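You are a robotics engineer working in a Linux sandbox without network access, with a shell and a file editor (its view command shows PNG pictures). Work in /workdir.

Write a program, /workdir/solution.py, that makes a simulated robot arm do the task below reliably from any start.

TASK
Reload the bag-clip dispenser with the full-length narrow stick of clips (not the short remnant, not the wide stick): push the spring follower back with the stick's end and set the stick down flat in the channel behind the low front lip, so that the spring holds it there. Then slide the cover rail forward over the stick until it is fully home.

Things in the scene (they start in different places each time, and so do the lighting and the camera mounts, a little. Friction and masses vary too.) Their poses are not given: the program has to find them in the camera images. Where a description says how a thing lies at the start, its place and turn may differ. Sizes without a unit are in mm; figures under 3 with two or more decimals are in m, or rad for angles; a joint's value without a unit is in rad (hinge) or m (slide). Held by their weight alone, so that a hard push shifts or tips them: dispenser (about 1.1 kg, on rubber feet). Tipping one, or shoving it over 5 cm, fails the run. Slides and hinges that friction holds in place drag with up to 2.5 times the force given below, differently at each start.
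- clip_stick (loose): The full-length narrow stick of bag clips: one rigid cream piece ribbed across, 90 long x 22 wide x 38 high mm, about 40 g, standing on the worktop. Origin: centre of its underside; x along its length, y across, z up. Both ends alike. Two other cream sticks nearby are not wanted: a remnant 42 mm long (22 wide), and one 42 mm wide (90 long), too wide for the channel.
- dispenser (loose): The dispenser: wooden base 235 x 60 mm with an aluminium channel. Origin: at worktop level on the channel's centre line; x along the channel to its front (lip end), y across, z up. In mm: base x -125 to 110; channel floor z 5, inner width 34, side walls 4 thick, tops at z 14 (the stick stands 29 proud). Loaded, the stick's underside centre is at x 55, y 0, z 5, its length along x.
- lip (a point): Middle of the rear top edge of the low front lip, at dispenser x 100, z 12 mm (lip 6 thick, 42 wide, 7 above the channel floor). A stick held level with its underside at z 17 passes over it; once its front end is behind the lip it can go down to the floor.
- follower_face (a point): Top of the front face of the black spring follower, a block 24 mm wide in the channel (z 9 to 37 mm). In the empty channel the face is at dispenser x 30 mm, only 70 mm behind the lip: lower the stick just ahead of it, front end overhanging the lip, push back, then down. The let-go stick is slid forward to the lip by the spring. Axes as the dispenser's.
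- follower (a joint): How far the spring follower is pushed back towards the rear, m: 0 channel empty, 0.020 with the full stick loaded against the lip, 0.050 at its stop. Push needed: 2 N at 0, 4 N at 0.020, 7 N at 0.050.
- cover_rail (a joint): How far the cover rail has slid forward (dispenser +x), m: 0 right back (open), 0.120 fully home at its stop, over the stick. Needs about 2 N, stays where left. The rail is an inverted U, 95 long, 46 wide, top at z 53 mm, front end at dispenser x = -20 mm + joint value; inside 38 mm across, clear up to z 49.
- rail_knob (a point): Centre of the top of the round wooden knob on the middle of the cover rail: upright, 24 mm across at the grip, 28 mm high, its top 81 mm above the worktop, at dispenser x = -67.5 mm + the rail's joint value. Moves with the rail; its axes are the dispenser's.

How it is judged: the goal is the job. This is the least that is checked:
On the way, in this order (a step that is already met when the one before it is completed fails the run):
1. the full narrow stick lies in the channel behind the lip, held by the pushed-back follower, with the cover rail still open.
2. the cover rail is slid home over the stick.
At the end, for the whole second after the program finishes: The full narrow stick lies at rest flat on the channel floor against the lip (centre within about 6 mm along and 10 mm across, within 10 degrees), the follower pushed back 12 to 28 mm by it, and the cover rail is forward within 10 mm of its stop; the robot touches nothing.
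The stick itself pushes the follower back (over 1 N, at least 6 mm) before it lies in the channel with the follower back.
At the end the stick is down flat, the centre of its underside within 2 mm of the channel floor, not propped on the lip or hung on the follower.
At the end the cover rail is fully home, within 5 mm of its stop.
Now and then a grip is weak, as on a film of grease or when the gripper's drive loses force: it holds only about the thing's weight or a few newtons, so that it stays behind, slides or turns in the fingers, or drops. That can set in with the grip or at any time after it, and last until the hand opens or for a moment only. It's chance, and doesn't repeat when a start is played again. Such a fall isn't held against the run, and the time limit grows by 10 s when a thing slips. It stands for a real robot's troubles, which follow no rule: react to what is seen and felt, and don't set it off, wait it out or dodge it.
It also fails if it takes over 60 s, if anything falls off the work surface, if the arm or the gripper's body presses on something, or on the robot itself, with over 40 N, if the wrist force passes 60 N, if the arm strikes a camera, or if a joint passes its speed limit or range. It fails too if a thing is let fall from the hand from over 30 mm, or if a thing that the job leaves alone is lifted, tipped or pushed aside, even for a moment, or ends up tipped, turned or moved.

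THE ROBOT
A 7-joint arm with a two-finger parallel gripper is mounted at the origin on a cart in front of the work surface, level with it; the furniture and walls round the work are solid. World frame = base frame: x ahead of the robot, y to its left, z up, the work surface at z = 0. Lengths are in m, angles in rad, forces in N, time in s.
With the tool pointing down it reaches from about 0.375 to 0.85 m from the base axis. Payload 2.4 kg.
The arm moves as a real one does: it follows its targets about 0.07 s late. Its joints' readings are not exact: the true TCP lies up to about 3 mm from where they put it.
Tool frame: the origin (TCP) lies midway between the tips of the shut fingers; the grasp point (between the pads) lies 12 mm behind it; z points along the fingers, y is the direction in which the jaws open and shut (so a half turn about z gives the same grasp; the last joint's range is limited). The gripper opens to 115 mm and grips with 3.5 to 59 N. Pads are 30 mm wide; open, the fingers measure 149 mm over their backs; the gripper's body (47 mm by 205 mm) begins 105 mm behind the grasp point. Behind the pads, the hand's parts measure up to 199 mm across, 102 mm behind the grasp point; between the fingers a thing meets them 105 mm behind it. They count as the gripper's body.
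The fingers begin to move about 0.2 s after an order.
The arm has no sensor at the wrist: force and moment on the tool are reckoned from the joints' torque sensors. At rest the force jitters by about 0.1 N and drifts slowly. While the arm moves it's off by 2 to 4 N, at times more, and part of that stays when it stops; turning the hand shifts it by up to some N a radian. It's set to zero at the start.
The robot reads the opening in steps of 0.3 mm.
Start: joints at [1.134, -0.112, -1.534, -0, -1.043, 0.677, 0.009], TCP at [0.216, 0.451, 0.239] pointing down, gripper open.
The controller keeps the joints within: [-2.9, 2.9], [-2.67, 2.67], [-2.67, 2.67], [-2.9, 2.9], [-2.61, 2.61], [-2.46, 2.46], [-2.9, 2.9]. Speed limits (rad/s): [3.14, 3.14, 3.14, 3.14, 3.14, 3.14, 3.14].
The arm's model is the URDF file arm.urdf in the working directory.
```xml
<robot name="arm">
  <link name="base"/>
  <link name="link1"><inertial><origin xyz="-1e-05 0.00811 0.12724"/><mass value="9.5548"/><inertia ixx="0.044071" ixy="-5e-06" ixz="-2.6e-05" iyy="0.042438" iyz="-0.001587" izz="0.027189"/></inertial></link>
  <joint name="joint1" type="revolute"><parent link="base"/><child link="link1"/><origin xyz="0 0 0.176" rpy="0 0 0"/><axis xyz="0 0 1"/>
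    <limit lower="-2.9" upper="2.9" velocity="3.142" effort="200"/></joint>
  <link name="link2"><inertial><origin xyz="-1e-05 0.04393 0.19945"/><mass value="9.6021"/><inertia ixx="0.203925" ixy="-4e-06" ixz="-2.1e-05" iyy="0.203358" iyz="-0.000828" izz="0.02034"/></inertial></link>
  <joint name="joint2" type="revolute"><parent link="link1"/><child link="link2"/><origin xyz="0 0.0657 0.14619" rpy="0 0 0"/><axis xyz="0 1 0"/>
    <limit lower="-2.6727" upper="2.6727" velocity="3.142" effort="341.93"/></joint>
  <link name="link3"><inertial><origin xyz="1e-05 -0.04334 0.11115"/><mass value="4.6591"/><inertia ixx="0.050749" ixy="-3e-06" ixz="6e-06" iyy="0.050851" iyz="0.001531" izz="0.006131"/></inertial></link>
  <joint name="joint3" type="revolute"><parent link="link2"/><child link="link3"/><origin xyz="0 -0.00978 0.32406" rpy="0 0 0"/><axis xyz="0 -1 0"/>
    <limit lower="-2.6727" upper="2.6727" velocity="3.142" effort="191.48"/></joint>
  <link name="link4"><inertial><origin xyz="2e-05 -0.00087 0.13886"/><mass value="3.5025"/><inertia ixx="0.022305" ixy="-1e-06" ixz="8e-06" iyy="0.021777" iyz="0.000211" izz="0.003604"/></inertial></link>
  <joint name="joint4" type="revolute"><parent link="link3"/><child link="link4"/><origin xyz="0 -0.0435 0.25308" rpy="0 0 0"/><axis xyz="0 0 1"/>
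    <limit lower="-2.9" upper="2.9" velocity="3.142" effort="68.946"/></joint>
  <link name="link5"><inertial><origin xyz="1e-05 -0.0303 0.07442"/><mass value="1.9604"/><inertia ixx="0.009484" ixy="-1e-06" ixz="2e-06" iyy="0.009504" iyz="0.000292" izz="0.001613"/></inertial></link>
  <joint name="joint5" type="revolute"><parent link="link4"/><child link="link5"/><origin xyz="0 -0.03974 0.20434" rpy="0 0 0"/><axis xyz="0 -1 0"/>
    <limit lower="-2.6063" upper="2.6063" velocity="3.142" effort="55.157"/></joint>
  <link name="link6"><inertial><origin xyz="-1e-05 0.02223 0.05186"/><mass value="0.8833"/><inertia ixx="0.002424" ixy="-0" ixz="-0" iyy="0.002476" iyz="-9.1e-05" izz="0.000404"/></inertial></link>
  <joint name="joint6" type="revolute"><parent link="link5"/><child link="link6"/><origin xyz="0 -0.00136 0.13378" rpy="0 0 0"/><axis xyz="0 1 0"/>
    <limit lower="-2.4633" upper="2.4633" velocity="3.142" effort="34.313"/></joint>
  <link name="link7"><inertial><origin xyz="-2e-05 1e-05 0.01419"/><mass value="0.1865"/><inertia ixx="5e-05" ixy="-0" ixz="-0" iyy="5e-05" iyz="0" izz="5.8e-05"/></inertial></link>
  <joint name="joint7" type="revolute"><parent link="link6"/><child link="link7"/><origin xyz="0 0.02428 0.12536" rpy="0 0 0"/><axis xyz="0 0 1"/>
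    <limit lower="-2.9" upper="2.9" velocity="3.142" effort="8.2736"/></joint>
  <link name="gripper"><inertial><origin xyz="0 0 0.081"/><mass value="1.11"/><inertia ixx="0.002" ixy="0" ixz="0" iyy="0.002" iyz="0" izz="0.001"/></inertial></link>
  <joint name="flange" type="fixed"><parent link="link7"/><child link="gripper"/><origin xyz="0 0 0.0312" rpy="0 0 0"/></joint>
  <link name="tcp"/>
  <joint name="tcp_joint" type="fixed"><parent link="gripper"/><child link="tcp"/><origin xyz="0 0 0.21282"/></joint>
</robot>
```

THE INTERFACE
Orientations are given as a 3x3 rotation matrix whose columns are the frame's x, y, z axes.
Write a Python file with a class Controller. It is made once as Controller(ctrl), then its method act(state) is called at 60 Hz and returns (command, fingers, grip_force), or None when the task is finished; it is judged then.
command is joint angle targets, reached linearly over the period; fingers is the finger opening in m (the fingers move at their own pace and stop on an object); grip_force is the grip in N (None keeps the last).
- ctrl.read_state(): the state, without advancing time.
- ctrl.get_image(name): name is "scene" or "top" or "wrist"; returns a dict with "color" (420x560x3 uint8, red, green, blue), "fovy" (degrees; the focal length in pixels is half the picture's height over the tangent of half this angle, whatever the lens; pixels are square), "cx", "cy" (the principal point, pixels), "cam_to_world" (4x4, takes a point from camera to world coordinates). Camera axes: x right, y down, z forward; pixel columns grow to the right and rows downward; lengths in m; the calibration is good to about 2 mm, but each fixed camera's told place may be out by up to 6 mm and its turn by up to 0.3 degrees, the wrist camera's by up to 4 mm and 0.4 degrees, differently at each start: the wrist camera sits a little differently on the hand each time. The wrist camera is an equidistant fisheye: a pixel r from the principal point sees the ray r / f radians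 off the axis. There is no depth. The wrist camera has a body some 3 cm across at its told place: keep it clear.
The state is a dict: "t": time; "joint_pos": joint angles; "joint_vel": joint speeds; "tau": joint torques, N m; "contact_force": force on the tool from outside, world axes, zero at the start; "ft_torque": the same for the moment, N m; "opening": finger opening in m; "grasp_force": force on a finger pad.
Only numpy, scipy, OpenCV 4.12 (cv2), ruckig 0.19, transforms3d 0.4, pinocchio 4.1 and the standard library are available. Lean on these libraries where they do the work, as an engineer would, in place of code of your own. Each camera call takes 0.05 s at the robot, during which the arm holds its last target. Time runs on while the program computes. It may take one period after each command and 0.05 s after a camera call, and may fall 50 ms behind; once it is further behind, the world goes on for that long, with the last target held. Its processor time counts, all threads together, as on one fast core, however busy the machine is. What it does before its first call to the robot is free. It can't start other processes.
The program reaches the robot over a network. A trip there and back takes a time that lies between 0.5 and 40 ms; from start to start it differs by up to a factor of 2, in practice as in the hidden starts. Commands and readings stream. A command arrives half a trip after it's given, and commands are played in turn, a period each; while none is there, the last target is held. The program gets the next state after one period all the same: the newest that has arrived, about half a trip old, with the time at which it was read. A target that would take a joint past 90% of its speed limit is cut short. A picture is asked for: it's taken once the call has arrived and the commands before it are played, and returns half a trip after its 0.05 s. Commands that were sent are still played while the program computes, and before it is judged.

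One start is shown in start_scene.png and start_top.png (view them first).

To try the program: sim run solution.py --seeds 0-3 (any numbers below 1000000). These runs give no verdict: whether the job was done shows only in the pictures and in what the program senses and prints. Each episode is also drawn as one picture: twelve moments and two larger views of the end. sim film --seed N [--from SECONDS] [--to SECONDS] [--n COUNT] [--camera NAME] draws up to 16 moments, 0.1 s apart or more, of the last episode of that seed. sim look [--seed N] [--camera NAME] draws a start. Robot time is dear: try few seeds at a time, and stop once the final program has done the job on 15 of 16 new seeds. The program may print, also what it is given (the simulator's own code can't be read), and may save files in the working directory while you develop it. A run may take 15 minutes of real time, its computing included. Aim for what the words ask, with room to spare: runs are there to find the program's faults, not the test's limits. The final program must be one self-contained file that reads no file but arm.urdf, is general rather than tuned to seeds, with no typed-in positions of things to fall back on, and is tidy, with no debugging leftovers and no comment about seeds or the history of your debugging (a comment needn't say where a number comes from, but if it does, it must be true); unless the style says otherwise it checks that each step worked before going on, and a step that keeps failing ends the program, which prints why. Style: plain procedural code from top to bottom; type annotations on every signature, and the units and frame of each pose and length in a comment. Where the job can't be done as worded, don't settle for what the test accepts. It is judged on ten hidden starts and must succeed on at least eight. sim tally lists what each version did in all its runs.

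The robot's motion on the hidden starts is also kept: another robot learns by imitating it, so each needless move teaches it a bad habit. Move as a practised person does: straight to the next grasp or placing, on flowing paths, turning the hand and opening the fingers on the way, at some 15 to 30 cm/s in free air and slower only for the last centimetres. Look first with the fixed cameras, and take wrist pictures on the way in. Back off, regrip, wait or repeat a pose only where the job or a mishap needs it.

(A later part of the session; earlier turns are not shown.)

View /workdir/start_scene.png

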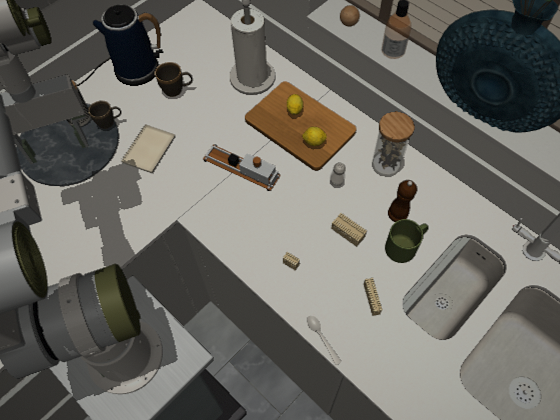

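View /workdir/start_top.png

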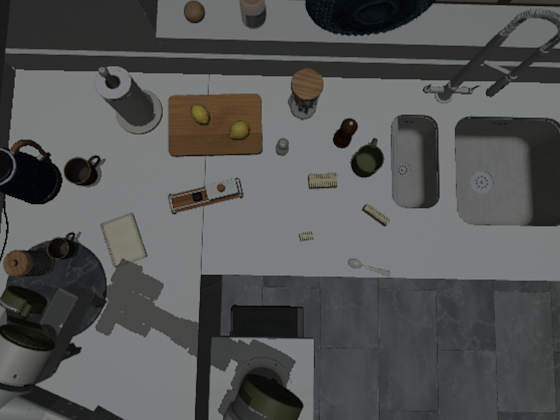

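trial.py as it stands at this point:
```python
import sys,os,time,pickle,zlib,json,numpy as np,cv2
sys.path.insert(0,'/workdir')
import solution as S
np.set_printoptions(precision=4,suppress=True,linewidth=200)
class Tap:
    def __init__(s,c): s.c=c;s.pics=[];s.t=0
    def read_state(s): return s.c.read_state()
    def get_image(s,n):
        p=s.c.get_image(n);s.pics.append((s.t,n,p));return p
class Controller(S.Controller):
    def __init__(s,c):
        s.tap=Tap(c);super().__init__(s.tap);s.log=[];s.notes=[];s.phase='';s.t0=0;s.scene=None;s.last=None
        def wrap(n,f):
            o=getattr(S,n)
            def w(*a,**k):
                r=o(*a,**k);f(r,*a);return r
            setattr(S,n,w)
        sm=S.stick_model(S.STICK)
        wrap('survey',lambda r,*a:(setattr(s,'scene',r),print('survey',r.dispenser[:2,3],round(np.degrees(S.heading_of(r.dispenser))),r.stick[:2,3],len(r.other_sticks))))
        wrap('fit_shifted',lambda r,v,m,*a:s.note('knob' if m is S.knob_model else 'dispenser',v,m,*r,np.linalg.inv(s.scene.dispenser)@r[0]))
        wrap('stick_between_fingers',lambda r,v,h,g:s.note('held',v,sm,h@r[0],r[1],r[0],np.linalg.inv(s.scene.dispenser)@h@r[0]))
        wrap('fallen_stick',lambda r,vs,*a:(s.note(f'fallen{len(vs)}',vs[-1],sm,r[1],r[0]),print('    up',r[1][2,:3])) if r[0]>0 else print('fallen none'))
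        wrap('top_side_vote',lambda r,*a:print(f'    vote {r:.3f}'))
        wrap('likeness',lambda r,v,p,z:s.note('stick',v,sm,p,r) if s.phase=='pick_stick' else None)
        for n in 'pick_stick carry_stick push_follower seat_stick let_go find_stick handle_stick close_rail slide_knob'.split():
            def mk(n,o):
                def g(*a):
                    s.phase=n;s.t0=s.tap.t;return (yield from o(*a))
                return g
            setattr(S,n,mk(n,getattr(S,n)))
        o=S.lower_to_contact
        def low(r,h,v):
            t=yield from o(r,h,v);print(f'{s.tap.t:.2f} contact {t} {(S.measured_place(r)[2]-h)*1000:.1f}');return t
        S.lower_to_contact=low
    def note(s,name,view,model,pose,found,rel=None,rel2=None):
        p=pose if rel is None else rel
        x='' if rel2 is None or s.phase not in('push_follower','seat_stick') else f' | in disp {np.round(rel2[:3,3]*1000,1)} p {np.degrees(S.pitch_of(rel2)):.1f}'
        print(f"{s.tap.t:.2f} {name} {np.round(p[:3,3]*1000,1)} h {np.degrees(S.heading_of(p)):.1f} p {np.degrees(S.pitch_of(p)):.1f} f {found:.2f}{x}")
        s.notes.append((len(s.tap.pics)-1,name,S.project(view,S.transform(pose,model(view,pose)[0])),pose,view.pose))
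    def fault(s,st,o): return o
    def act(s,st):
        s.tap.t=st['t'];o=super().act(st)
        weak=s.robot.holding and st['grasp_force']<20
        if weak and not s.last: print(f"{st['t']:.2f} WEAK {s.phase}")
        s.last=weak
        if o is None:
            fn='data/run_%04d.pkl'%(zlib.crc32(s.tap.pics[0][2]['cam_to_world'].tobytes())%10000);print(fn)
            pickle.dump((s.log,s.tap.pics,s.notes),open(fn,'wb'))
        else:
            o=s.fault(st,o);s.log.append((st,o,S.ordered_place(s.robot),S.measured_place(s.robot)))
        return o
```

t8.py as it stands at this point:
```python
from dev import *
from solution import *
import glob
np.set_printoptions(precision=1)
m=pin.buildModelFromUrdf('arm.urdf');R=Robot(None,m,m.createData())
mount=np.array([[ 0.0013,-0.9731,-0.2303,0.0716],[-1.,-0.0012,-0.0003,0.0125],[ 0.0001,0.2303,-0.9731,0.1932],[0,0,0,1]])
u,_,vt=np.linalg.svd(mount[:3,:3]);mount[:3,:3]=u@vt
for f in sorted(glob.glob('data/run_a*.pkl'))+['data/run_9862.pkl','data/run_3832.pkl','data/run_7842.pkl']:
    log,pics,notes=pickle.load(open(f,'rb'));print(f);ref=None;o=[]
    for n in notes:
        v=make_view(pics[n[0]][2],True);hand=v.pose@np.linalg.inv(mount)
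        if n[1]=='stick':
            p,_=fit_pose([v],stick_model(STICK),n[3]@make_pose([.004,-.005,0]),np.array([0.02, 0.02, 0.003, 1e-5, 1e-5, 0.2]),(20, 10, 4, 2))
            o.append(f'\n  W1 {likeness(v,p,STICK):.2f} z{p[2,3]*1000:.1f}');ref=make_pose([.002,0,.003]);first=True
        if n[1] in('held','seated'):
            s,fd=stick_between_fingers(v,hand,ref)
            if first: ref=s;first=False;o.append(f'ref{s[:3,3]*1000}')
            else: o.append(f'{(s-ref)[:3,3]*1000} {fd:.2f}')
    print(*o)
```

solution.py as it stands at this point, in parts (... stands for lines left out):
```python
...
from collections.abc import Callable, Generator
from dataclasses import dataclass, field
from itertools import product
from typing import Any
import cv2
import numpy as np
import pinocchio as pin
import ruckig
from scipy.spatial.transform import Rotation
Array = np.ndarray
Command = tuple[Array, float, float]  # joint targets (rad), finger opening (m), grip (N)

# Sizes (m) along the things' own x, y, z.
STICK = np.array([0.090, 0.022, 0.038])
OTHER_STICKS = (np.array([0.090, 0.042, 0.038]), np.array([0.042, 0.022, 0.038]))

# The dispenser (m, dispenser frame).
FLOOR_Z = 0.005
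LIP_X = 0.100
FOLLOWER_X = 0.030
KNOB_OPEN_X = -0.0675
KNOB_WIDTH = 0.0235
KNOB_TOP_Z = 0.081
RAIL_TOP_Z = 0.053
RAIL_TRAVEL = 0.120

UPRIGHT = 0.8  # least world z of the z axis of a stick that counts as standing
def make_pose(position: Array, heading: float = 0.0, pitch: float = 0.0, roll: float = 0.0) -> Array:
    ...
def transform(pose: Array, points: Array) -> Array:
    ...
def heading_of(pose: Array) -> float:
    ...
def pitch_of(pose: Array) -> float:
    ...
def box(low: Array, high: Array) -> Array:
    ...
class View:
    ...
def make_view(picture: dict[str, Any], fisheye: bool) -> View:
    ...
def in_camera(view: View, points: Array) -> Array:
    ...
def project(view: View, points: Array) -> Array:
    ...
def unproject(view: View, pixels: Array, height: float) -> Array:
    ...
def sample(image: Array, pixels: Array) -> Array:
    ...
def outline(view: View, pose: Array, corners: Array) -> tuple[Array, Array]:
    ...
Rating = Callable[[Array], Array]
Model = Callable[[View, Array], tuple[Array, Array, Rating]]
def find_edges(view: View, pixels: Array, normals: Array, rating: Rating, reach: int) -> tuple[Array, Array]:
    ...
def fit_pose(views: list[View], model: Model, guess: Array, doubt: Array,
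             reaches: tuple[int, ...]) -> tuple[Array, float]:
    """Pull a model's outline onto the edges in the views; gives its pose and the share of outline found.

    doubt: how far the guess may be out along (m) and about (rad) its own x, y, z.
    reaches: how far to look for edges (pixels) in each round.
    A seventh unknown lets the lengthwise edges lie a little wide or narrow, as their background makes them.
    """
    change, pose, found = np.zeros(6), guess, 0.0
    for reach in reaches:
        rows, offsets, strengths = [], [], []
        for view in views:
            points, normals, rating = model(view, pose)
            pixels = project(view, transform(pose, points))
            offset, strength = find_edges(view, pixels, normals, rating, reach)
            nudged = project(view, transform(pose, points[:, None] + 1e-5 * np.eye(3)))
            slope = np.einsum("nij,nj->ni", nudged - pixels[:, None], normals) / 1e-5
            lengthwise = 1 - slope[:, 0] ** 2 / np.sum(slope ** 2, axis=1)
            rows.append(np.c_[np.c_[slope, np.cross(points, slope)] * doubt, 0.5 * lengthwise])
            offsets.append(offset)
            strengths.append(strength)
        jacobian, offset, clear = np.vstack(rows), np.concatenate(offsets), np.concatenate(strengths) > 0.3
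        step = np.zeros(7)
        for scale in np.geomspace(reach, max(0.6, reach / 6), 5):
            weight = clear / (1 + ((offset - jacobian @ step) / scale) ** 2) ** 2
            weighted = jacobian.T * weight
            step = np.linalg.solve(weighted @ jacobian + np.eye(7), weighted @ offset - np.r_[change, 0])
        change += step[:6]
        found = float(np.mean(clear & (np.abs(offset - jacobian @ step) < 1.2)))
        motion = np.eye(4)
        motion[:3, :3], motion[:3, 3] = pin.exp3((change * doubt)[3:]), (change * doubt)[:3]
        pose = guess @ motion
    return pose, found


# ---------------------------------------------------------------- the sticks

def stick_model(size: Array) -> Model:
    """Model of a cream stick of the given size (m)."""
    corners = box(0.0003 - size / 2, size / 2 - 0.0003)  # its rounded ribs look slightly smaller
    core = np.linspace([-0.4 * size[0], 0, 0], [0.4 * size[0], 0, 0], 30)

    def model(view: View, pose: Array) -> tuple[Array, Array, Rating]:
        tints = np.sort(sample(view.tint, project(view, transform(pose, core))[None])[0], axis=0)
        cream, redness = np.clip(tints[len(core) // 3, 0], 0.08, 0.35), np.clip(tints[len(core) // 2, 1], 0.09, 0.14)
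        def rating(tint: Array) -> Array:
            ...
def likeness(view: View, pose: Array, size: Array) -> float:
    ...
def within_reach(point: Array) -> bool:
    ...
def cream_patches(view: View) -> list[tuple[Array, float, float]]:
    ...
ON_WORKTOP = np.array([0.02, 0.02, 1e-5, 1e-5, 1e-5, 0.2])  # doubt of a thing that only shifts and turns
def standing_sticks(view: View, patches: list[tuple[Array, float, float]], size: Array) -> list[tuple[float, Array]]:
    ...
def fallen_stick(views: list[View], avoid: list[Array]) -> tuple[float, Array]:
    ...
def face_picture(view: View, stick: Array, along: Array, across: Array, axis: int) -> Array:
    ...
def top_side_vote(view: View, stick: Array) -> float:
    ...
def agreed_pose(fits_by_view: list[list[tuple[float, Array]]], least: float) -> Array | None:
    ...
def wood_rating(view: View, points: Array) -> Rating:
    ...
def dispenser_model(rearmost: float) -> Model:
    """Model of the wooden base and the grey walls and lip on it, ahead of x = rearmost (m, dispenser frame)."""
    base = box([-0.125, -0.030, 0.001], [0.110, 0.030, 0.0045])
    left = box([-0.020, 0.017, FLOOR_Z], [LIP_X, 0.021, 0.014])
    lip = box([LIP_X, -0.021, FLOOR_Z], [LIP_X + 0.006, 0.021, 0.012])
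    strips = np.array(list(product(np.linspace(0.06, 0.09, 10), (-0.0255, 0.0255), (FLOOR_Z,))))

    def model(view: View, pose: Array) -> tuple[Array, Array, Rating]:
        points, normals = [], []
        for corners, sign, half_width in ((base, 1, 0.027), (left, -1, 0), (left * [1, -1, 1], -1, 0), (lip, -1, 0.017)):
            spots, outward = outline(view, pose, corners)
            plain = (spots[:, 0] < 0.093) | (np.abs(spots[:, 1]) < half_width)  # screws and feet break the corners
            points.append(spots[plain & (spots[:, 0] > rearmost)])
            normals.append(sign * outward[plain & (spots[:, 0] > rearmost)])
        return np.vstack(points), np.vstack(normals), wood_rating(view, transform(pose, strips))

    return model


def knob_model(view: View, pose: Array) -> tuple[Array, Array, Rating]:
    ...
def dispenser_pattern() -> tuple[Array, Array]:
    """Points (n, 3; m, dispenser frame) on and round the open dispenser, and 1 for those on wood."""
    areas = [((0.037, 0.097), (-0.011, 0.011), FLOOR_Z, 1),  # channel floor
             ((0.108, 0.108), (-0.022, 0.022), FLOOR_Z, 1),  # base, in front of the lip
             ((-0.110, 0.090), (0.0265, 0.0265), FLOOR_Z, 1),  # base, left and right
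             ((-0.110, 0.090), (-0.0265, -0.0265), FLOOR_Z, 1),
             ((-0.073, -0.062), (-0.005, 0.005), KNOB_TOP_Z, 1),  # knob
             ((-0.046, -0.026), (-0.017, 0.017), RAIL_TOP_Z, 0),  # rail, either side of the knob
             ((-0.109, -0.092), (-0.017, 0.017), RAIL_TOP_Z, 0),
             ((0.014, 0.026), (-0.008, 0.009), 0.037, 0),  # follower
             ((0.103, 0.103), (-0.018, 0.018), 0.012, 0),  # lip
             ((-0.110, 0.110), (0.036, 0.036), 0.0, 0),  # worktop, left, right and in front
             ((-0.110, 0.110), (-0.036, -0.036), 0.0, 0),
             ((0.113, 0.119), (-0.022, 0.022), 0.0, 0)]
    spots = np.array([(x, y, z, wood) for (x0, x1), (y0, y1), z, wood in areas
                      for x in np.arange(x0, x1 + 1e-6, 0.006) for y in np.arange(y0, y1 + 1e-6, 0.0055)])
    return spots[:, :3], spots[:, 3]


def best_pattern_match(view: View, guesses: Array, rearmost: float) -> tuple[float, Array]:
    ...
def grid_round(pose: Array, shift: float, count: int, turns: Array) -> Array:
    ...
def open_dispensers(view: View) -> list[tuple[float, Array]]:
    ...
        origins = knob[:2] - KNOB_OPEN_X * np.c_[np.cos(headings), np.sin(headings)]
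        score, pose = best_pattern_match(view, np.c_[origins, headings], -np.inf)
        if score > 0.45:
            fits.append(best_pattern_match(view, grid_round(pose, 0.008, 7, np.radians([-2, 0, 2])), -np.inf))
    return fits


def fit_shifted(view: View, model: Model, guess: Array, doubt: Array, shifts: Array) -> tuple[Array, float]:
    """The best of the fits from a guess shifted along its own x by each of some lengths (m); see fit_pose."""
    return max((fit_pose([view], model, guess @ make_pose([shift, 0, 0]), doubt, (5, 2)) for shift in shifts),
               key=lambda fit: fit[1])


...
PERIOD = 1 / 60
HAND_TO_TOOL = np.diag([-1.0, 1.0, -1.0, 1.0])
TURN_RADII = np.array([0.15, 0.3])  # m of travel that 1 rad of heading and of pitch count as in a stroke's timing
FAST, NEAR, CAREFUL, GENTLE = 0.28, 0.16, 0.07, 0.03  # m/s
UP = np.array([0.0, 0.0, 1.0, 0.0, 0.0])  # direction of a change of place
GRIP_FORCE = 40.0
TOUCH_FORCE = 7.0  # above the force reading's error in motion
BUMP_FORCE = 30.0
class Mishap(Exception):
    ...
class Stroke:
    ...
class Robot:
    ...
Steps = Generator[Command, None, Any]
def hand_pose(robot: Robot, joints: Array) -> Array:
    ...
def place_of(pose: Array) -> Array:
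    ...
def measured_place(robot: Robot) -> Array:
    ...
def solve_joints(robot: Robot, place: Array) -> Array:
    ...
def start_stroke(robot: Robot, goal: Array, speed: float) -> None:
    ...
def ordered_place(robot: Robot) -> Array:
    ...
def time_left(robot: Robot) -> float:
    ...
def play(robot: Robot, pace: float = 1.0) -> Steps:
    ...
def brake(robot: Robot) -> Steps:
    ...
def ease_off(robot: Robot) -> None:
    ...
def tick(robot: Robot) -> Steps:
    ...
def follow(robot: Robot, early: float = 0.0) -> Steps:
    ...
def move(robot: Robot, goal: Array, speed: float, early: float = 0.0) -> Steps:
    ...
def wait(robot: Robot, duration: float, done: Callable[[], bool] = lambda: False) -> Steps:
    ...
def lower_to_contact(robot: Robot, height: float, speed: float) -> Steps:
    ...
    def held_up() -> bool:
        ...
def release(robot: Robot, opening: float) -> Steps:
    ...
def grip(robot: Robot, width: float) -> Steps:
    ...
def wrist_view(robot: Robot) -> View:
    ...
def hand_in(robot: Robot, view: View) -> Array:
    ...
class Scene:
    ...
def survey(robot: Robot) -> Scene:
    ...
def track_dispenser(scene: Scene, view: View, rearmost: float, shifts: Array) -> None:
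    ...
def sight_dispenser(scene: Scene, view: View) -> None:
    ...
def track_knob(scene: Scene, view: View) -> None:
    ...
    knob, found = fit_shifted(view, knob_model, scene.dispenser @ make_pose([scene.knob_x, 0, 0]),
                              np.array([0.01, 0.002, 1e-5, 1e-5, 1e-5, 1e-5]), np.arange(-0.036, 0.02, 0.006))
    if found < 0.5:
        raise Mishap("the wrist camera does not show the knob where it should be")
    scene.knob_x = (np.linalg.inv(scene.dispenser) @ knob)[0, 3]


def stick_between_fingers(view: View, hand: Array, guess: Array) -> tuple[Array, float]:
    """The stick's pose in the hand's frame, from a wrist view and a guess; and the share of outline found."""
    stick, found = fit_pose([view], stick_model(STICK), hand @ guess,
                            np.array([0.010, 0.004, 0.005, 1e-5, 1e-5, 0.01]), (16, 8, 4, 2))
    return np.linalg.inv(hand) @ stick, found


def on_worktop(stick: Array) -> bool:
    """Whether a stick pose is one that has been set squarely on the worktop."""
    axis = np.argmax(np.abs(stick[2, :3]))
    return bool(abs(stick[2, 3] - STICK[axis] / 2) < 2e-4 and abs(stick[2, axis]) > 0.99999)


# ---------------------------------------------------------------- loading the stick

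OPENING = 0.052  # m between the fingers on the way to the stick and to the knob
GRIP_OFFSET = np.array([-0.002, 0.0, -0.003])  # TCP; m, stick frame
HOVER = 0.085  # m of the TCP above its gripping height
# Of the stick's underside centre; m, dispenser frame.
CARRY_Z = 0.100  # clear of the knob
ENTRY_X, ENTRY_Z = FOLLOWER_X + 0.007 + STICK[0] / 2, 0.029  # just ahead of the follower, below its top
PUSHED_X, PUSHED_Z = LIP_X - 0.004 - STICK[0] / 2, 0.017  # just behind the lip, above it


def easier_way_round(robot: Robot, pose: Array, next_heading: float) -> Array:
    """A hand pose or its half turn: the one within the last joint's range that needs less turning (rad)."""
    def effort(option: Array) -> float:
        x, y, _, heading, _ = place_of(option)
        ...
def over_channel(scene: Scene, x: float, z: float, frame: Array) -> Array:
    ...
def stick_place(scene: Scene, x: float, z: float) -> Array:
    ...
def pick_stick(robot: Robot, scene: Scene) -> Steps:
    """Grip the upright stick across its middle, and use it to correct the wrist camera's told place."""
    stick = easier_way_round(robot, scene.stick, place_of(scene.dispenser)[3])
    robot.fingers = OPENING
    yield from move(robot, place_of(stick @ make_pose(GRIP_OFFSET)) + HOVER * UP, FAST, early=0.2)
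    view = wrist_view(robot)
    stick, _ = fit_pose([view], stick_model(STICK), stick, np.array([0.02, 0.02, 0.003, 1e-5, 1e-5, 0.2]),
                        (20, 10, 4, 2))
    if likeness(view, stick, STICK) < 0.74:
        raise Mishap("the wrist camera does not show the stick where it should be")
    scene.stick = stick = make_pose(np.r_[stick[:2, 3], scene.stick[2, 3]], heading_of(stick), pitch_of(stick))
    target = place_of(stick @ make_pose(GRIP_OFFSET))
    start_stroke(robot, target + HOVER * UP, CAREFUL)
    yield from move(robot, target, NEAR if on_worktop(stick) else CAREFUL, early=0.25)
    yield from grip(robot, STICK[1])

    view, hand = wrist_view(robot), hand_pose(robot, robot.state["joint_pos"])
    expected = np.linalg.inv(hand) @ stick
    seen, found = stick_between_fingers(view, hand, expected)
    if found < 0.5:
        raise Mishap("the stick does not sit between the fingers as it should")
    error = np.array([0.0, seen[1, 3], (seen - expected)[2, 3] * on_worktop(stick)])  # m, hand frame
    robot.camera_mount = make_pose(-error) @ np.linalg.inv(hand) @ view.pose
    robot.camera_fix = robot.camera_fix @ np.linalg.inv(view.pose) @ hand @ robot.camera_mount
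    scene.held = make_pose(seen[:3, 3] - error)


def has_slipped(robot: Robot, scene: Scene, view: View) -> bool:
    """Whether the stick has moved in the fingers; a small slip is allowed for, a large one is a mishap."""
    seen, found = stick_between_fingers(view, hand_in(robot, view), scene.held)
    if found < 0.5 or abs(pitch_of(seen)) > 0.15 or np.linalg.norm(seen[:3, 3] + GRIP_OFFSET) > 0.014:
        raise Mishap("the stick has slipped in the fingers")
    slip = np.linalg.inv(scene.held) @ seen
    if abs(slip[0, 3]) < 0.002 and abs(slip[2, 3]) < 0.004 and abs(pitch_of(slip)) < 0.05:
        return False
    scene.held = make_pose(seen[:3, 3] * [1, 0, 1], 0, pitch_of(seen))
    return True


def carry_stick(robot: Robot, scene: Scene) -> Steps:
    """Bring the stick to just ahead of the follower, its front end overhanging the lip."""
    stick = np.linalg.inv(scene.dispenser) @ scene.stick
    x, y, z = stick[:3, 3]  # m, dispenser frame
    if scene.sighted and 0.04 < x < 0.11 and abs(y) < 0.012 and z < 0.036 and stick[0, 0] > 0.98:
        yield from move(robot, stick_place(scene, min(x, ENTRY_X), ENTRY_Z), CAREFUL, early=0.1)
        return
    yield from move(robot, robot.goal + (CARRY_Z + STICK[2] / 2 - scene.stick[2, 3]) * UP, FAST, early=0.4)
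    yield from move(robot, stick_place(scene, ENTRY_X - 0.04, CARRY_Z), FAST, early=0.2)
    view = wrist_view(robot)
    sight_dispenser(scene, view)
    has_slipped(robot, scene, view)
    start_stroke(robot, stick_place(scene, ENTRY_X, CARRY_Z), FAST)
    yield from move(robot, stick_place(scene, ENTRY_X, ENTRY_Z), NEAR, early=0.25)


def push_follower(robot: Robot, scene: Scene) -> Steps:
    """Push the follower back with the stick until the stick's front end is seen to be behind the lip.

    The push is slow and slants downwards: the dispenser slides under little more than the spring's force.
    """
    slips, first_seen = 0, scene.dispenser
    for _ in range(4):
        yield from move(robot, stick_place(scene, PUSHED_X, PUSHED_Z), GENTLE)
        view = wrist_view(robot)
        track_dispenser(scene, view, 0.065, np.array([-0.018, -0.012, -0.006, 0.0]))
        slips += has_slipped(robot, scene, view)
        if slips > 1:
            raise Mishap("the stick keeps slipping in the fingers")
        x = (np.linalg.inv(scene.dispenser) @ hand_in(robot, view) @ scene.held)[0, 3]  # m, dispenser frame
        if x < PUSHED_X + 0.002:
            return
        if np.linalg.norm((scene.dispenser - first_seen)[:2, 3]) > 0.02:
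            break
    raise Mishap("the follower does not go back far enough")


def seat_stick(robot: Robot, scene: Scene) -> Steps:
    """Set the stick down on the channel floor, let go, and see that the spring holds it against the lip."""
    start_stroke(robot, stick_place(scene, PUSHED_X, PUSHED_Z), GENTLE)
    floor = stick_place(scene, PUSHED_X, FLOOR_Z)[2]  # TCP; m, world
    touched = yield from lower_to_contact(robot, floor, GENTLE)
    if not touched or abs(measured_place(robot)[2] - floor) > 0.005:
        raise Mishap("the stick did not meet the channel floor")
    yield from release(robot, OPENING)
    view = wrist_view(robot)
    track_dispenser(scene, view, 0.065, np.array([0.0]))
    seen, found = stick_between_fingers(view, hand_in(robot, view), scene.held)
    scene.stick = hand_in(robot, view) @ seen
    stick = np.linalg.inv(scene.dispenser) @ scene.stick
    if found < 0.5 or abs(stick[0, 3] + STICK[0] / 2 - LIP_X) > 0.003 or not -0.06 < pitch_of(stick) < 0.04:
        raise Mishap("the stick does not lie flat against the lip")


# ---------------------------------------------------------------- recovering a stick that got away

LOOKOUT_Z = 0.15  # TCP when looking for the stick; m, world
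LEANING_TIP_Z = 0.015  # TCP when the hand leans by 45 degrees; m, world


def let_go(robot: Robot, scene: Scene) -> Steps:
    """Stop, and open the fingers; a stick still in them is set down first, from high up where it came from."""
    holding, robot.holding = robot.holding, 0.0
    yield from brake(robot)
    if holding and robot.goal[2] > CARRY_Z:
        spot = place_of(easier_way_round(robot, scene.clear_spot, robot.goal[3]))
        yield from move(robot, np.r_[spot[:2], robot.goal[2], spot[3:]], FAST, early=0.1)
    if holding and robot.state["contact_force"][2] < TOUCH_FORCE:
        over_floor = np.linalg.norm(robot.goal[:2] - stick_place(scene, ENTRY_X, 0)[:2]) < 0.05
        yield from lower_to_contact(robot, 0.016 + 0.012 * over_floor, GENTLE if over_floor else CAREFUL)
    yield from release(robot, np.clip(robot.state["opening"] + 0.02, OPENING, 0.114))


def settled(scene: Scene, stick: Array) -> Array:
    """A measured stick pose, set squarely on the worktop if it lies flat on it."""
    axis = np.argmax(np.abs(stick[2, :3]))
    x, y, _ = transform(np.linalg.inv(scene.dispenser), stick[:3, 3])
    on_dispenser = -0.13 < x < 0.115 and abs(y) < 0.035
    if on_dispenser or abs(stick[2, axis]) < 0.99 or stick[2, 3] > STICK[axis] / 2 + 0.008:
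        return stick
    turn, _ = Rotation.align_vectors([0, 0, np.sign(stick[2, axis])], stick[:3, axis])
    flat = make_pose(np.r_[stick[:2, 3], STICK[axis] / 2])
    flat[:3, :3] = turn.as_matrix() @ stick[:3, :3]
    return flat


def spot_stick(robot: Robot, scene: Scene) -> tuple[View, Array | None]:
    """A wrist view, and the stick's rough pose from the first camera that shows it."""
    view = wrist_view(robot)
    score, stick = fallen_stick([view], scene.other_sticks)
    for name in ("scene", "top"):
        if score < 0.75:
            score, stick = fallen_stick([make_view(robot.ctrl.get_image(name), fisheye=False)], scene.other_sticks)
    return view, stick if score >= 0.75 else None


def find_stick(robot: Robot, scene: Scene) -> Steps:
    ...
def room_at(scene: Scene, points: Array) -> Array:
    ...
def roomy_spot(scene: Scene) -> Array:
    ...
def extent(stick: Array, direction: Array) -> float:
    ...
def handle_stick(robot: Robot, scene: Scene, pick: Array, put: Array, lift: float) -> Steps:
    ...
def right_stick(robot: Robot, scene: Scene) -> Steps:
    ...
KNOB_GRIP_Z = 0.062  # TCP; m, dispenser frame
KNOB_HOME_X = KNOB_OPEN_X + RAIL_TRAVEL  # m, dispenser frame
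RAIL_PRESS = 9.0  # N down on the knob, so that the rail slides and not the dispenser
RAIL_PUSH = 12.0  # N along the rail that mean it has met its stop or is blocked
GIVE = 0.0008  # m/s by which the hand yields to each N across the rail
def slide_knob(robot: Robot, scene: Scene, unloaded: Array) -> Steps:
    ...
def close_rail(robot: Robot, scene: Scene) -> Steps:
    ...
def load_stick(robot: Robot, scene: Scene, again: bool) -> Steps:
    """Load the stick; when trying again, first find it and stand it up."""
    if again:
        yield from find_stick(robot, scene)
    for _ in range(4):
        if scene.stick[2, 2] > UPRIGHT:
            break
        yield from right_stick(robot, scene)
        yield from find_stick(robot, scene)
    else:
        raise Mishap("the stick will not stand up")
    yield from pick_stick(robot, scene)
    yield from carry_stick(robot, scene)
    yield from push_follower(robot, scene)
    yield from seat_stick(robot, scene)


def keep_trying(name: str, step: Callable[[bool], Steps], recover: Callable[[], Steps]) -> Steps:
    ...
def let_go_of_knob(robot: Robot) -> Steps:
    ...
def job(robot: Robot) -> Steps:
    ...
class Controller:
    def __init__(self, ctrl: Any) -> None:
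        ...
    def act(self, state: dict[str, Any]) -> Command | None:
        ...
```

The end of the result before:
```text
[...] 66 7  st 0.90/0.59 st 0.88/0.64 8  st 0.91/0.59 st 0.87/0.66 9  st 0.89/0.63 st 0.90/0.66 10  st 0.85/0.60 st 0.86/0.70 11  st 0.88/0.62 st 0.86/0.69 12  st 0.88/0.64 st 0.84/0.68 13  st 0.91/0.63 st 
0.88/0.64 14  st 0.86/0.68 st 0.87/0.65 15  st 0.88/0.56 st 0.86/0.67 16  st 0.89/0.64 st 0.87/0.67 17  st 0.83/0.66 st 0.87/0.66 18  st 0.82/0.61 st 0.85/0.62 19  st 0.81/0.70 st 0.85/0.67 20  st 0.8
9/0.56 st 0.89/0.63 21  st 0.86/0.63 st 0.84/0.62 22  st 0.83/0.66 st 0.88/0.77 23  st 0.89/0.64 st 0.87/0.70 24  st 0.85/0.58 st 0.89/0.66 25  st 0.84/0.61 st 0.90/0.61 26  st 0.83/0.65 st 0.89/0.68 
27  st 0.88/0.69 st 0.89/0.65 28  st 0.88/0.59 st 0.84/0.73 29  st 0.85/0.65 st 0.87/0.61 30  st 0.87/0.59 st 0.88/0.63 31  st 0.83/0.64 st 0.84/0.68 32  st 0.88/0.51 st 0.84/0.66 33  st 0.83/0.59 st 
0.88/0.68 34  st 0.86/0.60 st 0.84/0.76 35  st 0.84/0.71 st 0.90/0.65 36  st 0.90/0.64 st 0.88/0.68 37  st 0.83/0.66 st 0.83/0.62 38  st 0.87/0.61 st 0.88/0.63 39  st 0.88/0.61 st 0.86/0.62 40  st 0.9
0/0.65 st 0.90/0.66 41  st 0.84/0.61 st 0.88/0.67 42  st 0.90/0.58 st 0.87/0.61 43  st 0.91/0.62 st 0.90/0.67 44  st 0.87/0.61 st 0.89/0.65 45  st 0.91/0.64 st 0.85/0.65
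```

```bash
cd /workdir; python - <<'E'
def rep(a,b):
    global s
    assert s.count(a)==1,a
    s=s.replace(a,b)
def cut(a,b,new):
    global s
    i=s.index(a);j=s.index(b,i);s=s[:i]+new+s[j:]
s=open('p1.py').read()
rep('''        found = float(np.mean(clear & (np.abs(offset - jacobian @ step) < 1.2)))
''','''        hit = clear & (np.abs(offset - jacobian @ step) < 1.2)
        found = sum(np.average(hit, weights=kind + 1e-3) for kind in (jacobian[:, 6], 0.5 - jacobian[:, 6])) / 2
''')
rep("as their background makes them.\n","as their background makes them.\n    Lengthwise and crosswise edges count half each in the share found.\n")
cut("def fit_shifted","\n\n\n" if False else "    return max((fit_pose",'''def fit_shifted(view: View, model: Model, guess: Array, doubt: Array, shifts: Array,
                reaches: tuple[int, ...] = (5, 2)) -> tuple[Array, float]:
    """The best of the fits from a guess shifted along its own x by each of some lengths (m); see fit_pose."""
''')
rep("doubt, (5, 2)) for shift in shifts)","doubt, reaches) for shift in shifts)")
i=s.index("def fit_shifted");f=s[i:];s=s[:i].rstrip()+"\n"
rep("# ---------------------------------------------------------------- the sticks\n",f+"\n\n# ---------------------------------------------------------------- the sticks\n")
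open('p1.py','w').write(s)

s=open('p3.py').read()
cut("def stick_between_fingers","def on_worktop",'''def stick_between_fingers(view: View, hand: Array, guess: Array) -> Array:
    """The stick's pose in the hand's frame, from a wrist view and a guess.

    One view cannot tell pitch from height: the pitch is kept, and a change in it shows as one in height.
    """
    stick, found = fit_shifted(view, stick_model(STICK), hand @ guess, np.array([0.01, 0.004, 0.005, 1e-5, 1e-5, 0.01]),
                               np.array([0.0, -0.01, 0.01, 0.02]), (10, 4, 2))
    if found < 0.55:
        raise Mishap("the stick is not between the fingers as it should be")
    return np.linalg.inv(hand) @ stick


''')
rep('''    seen, found = stick_between_fingers(view, hand, expected)
    if found < 0.5:
        raise Mishap("the stick does not sit between the fingers as it should")
    error = np.array([0.0, seen[1, 3], (seen - expected)[2, 3] * on_worktop(stick)])  # m, hand frame
''','''    seen = stick_between_fingers(view, hand, expected)
    error = np.array([0.0, seen[1, 3], seen[2, 3] - expected[2, 3]])  # m, hand frame
''')
cut("def has_slipped","def carry_stick",'''def has_slipped(robot: Robot, scene: Scene, view: View) -> bool:
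    """Whether the stick has slid along in the fingers; a small slip is allowed for, any other is a mishap."""
    seen = stick_between_fingers(view, hand_in(robot, view), scene.held)
    along, _, up = (seen - scene.held)[:3, 3]  # m, hand frame
    if abs(seen[0, 3] + GRIP_OFFSET[0]) > 0.014 or abs(up) > 0.004:
        raise Mishap("the stick has slipped in the fingers")
    scene.held[0, 3] += along
    return bool(abs(along) > 0.002)


''')
rep('''    stick = np.linalg.inv(scene.dispenser) @ scene.stick
    x, y, z = stick[:3, 3]  # m, dispenser frame
    if scene.sighted and 0.04 < x < 0.11 and abs(y) < 0.012 and z < 0.036 and stick[0, 0] > 0.98:
        yield from move(robot, stick_place(scene, min(x, ENTRY_X), ENTRY_Z), CAREFUL, early=0.1)
''','''    if in_channel(scene, scene.stick) and scene.stick[:3, 0] @ scene.dispenser[:3, 0] > 0:
        yield from move(robot, stick_place(scene, ENTRY_X, ENTRY_Z), CAREFUL, early=0.1)
''')
rep("if x < PUSHED_X + 0.002:","if x < PUSHED_X + 0.003:")
cut("def seat_stick","# ---------------------------------------------------------------- recovering",'''def seat_stick(robot: Robot, scene: Scene) -> Steps:
    """Set the stick down, let go, and see that the spring holds it at the lip; gives whether it is surely flat."""
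    start_stroke(robot, stick_place(scene, PUSHED_X, PUSHED_Z), GENTLE)
    floor = stick_place(scene, PUSHED_X, FLOOR_Z)[2]  # TCP; m, world
    touched = yield from lower_to_contact(robot, floor, GENTLE)
    on_floor = touched and abs(measured_place(robot)[2] - floor) < 0.002
    yield from release(robot, OPENING)
    view = wrist_view(robot)
    track_dispenser(scene, view, 0.065, np.array([0.0]))
    scene.stick = hand_in(robot, view) @ stick_between_fingers(view, hand_in(robot, view), scene.held)
    if not at_lip(scene, scene.stick):
        raise Mishap("the stick does not lie against the lip")
    return on_floor and scene.stick[2, 3] < FLOOR_Z + STICK[2] / 2 + 0.005


def press_stick(robot: Robot, scene: Scene) -> Steps:
    """Press a stick that may hang on the follower down flat with the shut fingertips."""
    top = over_channel(scene, LOADED_X - 0.012, FLOOR_Z + STICK[2], np.eye(4))
    if robot.goal[2] < top[2] + 0.02:
        yield from move(robot, np.r_[robot.goal[:2], top[2] + 0.025, robot.goal[3:]], FAST, early=0.1)
    robot.fingers = 0.0
    yield from move(robot, top + 0.018 * UP, FAST)
    yield from wait(robot, 1.2, lambda: robot.state["opening"] < 0.004)
    touched = yield from lower_to_contact(robot, top[2], GENTLE)
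    if not touched or measured_place(robot)[2] > top[2] + 0.0045:
        raise Mishap("the stick's top is not where it should be")
    yield from move(robot, top + 0.022 * UP, NEAR, early=0.15)
    robot.fingers = OPENING


''')
rep("# ---------------------------------------------------------------- loading the stick\n",'''def in_channel(scene: Scene, stick: Array) -> bool:
    """Whether a stick pose is down in the channel, behind the lip or propped on it."""
    local = np.linalg.inv(scene.dispenser) @ stick  # in the dispenser frame
    x, y, z = local[:3, 3]
    aligned = abs(local[0, 0]) > 0.97 and abs(local[2, 2]) > 0.9
    return bool(scene.sighted and aligned and LOADED_X - 0.008 < x < LIP_X and abs(y) < 0.01 and z < 0.038)


def at_lip(scene: Scene, stick: Array) -> bool:
    """Whether a stick pose is in the channel with its front end against the lip."""
    x = transform(np.linalg.inv(scene.dispenser), stick[:3, 3])[0]  # m, dispenser frame
    return in_channel(scene, stick) and abs(x - LOADED_X) < 0.005


# ---------------------------------------------------------------- loading the stick
''')
cut("def settled","def spot_stick",'''def settled(scene: Scene, stick: Array) -> Array:
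    """A measured stick pose, set squarely on what it lies on if that is the worktop or the channel."""
    x, y, _ = transform(np.linalg.inv(scene.dispenser), stick[:3, 3])  # m, dispenser frame
    if in_channel(scene, stick):
        slope = 0.0 if at_lip(scene, stick) else (LIP_TOP_Z - FLOOR_Z) / (LIP_X - x + STICK[0] / 2)
        height = FLOOR_Z + (STICK[2] + slope * STICK[0]) / 2
        heading = np.arctan2(*(stick[1::-1, 0] * (stick[:3, 0] @ scene.dispenser[:3, 0])))
        return make_pose(np.r_[stick[:2, 3], height], heading, -slope)
    axis = np.argmax(np.abs(stick[2, :3]))
    on_dispenser = -0.13 < x < 0.115 and abs(y) < 0.035
    if on_dispenser or abs(stick[2, axis]) < 0.99 or stick[2, 3] > STICK[axis] / 2 + 0.008:
        return stick
    turn, _ = Rotation.align_vectors([0, 0, np.sign(stick[2, axis])], stick[:3, axis])
    flat = make_pose(np.r_[stick[:2, 3], STICK[axis] / 2])
    flat[:3, :3] = turn.as_matrix() @ stick[:3, :3]
    return flat


''')
rep('''    yield from pick_stick(robot, scene)
    yield from carry_stick(robot, scene)
    yield from push_follower(robot, scene)
    yield from seat_stick(robot, scene)
''','''    flat = False
    if not at_lip(scene, scene.stick):
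        yield from pick_stick(robot, scene)
        yield from carry_stick(robot, scene)
        yield from push_follower(robot, scene)
        flat = yield from seat_stick(robot, scene)
    if not flat:
        yield from press_stick(robot, scene)
''')
rep("LIP_X - 0.004 - STICK[0] / 2, 0.017","LOADED_X - 0.004, LIP_TOP_Z + 0.005")
open('p3.py','w').write(s)
s=open('p1.py').read()
rep("LIP_X = 0.100\n","LIP_X, LIP_TOP_Z = 0.100, 0.012\nLOADED_X = 0.055  # the loaded stick's centre\n")
rep("[LIP_X + 0.006, 0.021, 0.012]","[LIP_X + 0.006, 0.021, LIP_TOP_Z]")
rep("(-0.018, 0.018), 0.012, 0)","(-0.018, 0.018), LIP_TOP_Z, 0)")
open('p1.py','w').write(s)
s=open('trial.py').read()
cut("        wrap('fit_shifted'","        wrap('fallen_stick'",'''        def fs(r,v,m,g,d,sh,re=None):
            D=np.linalg.inv(s.scene.dispenser)@r[0]
            if re: s.note('held',v,m,*r,np.linalg.inv(g)@r[0],D)
            else: s.note('knob' if m is S.knob_model else 'dispenser',v,m,*r,D)
        wrap('fit_shifted',fs)
''')
rep("seat_stick let_go","seat_stick press_stick let_go")
rep(" p {np.degrees(S.pitch_of(rel2)):.1f}'"," zw {pose[2,3]*1000:.1f}'")
open('trial.py','w').write(s)
s=open('t8.py').read()
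rep("s,fd=stick_between_fingers(v,hand,ref)","s,fd=fit_shifted(v,stick_model(STICK),hand@ref,np.array([0.01, 0.004, 0.005, 1e-5, 1e-5, 0.01]),np.array([0.0, -0.01, 0.01, 0.02]), (10, 4, 2));s=np.linalg.inv(hand)@s")
open('t8.py','w').write(s)
E
cat p1.py p2.py p3.py > solution.py; python t8.py; sim run trial.py --seeds 14,15,44
```

```text
data/run_a1506.pkl

  W1 0.96 z17.0 ref[2.1 3.7 2.8] [0.6 0.1 1. ] 0.89 [0.7 0.2 1.8] 0.91 [ 7.  -1.   3.5] 0.92
data/run_a1589.pkl

  W1 0.96 z17.8 ref[4.3 3.6 5.4] [ 0.1 -0.   0.2] 0.91 [0.5 0.1 1.9] 0.88 [ 7.1 -0.6  3.7] 0.90 
  W1 0.93 z27.8 ref[1.3 3.7 5.7] [-0.4  0.  -0.4] 0.90 [ 7.9 -2.4  1.9] 0.80 
  W1 0.92 z28.2 ref[1.3 3.7 4. ] [-0.3 -0.1 -0.5] 0.90 [ 8.  -1.9  2.2] 0.86 
  W1 0.92 z28.2 ref[1.1 3.7 4.7] [-0.3 -0.1 -0.3] 0.91 [ 7.4 -2.3  2.2] 0.84 
  W1 0.94 z27.4 ref[1.3 3.4 3.5] [-0.4  0.  -0.5] 0.89 [ 9.  -2.4  2.9] 0.84
data/run_a1685.pkl

  W1 0.97 z15.8 ref[2.2 3.7 0.8] [0.1 0.1 0.3] 0.91 [2.3 0.1 1.1] 0.91 [2.3 0.1 1.2] 0.92 [ 9.3 -1.9  4.2] 0.85
data/run_a3315.pkl

  W1 0.91 z17.2 ref[3.6 4.8 4.8] [0.3 0.  1.5] 0.92 [0.3 0.1 1.7] 0.90 [ 9.9 -3.   6.6] 0.87 
  W1 0.85 z28.5 ref[1.3 4.9 0.1] [-0.7 -0.1 -0.8] 0.86 [ 9.9 -1.1  1. ] 0.89 
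  W1 0.83 z27.3 ref[0.9 4.9 1.4] [-0.3 -0.  -0.4] 0.91 [ 9.2 -2.4  3.5] 0.82 
  W1 0.85 z27.5 ref[0.9 4.9 1.5] [-0.3 -0.  -0.5] 0.90 [ 9.4 -2.   3.6] 0.87
data/run_a6091.pkl

  W1 0.96 z14.9 ref[ 1.4  0.2 -0.4] 
  W1 0.96 z15.1 ref[ 1.4  0.2 -0.5] [-0.1 -0.1 -0. ] 0.90 [0.1 0.1 0.8] 0.87 [ 6.5 -0.6  3.2] 0.91
data/run_a9459.pkl

  W1 0.96 z18.3 ref[ 1.8 -0.   3.7] [1.  0.2 1.9] 0.90 [ 1.8  0.2 -0.9] 0.86 [ 1.7  0.2 -1. ] 0.89 
  W1 0.93 z25.0 
  W1 0.92 z25.0 
  W1 0.92 z25.0 
  W1 0.92 z25.0
data/run_9862.pkl

  W1 0.96 z19.6 ref[ 3.6 -0.4  5.4] [-0.1 -0.   0. ] 0.88 [0.1 0.  1. ] 0.91 [ 6.9 -3.   5.9] 0.81
data/run_3832.pkl

  W1 0.97 z17.1 ref[3.1 3.7 2.8] [ 0.1 -0.   0.3] 0.91 [ 0.2 -0.1  1.2] 0.92 [ 7.2 -3.3  5.5] 0.89
data/run_7842.pkl

  W1 0.97 z17.7 ref[ 2.8 -0.3  3.5] [ 0.1 -0.   0.1] 0.88 [0.2 0.1 0.9] 0.87 [ 7.1 -2.8  5.5] 0.85
seed 14: ran (16.95 s, 0.06 s of it while the program computed)
  peaks (forces smoothed over 0.04 s; joint_speed as a share of its limit): {'wrist_N': 18.37, 'joint_speed': 0.23}
  printed:
    survey [0.4715 0.2573] 106 [ 0.6602 -0.2131] 2
    3.43 stick [ 659.4 -219.8   18.5] h -17.9 p -0.0 f 0.96
    4.74 held [ 0.  -0.   0.5] h 0.3 p -0.0 f 0.92
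    7.70 dispenser [-1.7  2.   0.1] h 0.4 p -0.0 f 0.85
    7.70 held [1.  0.2 1.9] h 0.3 p -0.0 f 0.88
    9.90 dispenser [-0.1 -0.3  0.2] h 0.0 p -0.0 f 1.00
    9.90 held [-0.   0.2  2.3] h 0.5 p -0.0 f 0.89 | in disp [51.1  0.4 37.8] zw 38.1
    10.70 contact True 0.0
    11.03 dispenser [ 0.1 -0.1  0.2] h 0.0 p -0.0 f 0.99
    11.03 held [ 6.5 -0.5  3.1] h 0.2 p -0.0 f 0.91 | in disp [55.   0.4 25.3] zw 25.8
    12.38 dispenser [-0.2 -1.   0.3] h 0.0 p -0.0 f 0.56
    12.38 knob [-53.9  -0.1  -0. ] h 0.0 p 0.0 f 1.00
    14.85 dispenser [ 0.4 -0.   0. ] h -0.0 p -0.0 f 1.00
    14.85 knob [52.4  1.3 -0. ] h -0.0 p 0.0 f 1.00
    Done: the stick is loaded and the rail is home.
    data/run_9459.pkl
seed 15: ran (16.63 s, 0.08 s of it while the program computed)
  peaks (forces smoothed over 0.04 s; joint_speed as a share of its limit): {'wrist_N': 23.11, 'joint_speed': 0.21}
  printed:
    survey [0.4456 0.2325] 70 [ 0.5956 -0.1438] 2
    3.14 stick [ 594.3 -145.3   18.7] h 43.1 p -0.0 f 0.90
    4.45 held [1.7 4.5 1.6] h -0.1 p -0.0 f 0.92
    6.99 dispenser [-0.6  1.   0.1] h -1.1 p -0.0 f 0.75
    6.99 held [0.3 0.  1.6] h -0.1 p -0.0 f 0.93
    9.19 dispenser [-0.2 -0.6  0.2] h -0.5 p -0.0 f 0.99
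    9.19 held [0.  0.1 1.7] h -0.1 p -0.0 f 0.91 | in disp [51.2  1.3 37.3] zw 37.6
    9.97 contact True 0.1
    10.31 dispenser [0.2 0.1 0.2] h -0.1 p 0.0 f 0.95
    10.31 held [ 8.4 -1.6  5.4] h -0.4 p -0.0 f 0.84 | in disp [55.4 -0.4 26.5] zw 27.0
    11.63 dispenser [-0.1 -0.9  0.1] h -0.2 p 0.0 f 0.59
    11.63 knob [-65.2  -0.1  -0. ] h 0.0 p 0.0 f 1.00
    14.53 dispenser [ 2.4 -0.   0. ] h -0.1 p -0.0 f 1.00
    14.53 knob [52.7  2.  -0. ] h 0.0 p 0.0 f 0.79
    Done: the stick is loaded and the rail is home.
    data/run_3315.pkl
seed 44: ran (17.13 s, 0.06 s of it while the program computed)
  peaks (forces smoothed over 0.04 s; joint_speed as a share of its limit): {'wrist_N': 22.67, 'joint_speed': 0.24}
  printed:
    survey [0.5504 0.1448] 110 [ 0.5402 -0.3891] 2
    3.78 stick [ 530.8 -392.    18.2] h 42.8 p 0.0 f 0.96
    5.08 held [2.1 3.3 2. ] h -0.2 p -0.0 f 0.91
    5.29 WEAK carry_stick
    8.09 dispenser [-1.4  0.3  0.1] h 1.1 p -0.0 f 0.77
    8.09 held [ 0.1 -0.   0.3] h 0.1 p 0.0 f 0.90
    10.28 dispenser [-0.1  0.4  0.2] h 0.2 p -0.0 f 0.97
    10.28 held [2.5 0.  2. ] h 0.0 p -0.0 f 0.90 | in disp [53.5 -0.4 37.6] zw 37.9
    10.97 contact True 0.9
    11.31 dispenser [ 0.4 -0.4  0.2] h 0.1 p -0.0 f 1.00
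    11.31 held [ 6.9 -1.2  3.4] h 0.1 p -0.0 f 0.92 | in disp [55.1  0.4 26.1] zw 26.6
    12.61 dispenser [-1.3 -0.8  0.2] h 0.1 p -0.0 f 0.58
    12.61 knob [-55.9   0.3  -0. ] h 0.0 p 0.0 f 1.00
    15.05 dispenser [ 0.5 -0.   0. ] h -0.0 p -0.0 f 1.00
    15.05 knob [52.4  0.9 -0. ] h 0.0 p 0.0 f 1.00
    Done: the stick is loaded and the rail is home.
    data/run_1589.pkl
seed 14 drawn, picture: /workdir/pics/film_20_14.png
seed 15 drawn, picture: /workdir/pics/film_20_15.png
seed 44 drawn, picture: /workdir/pics/film_20_44.png
3 run
```

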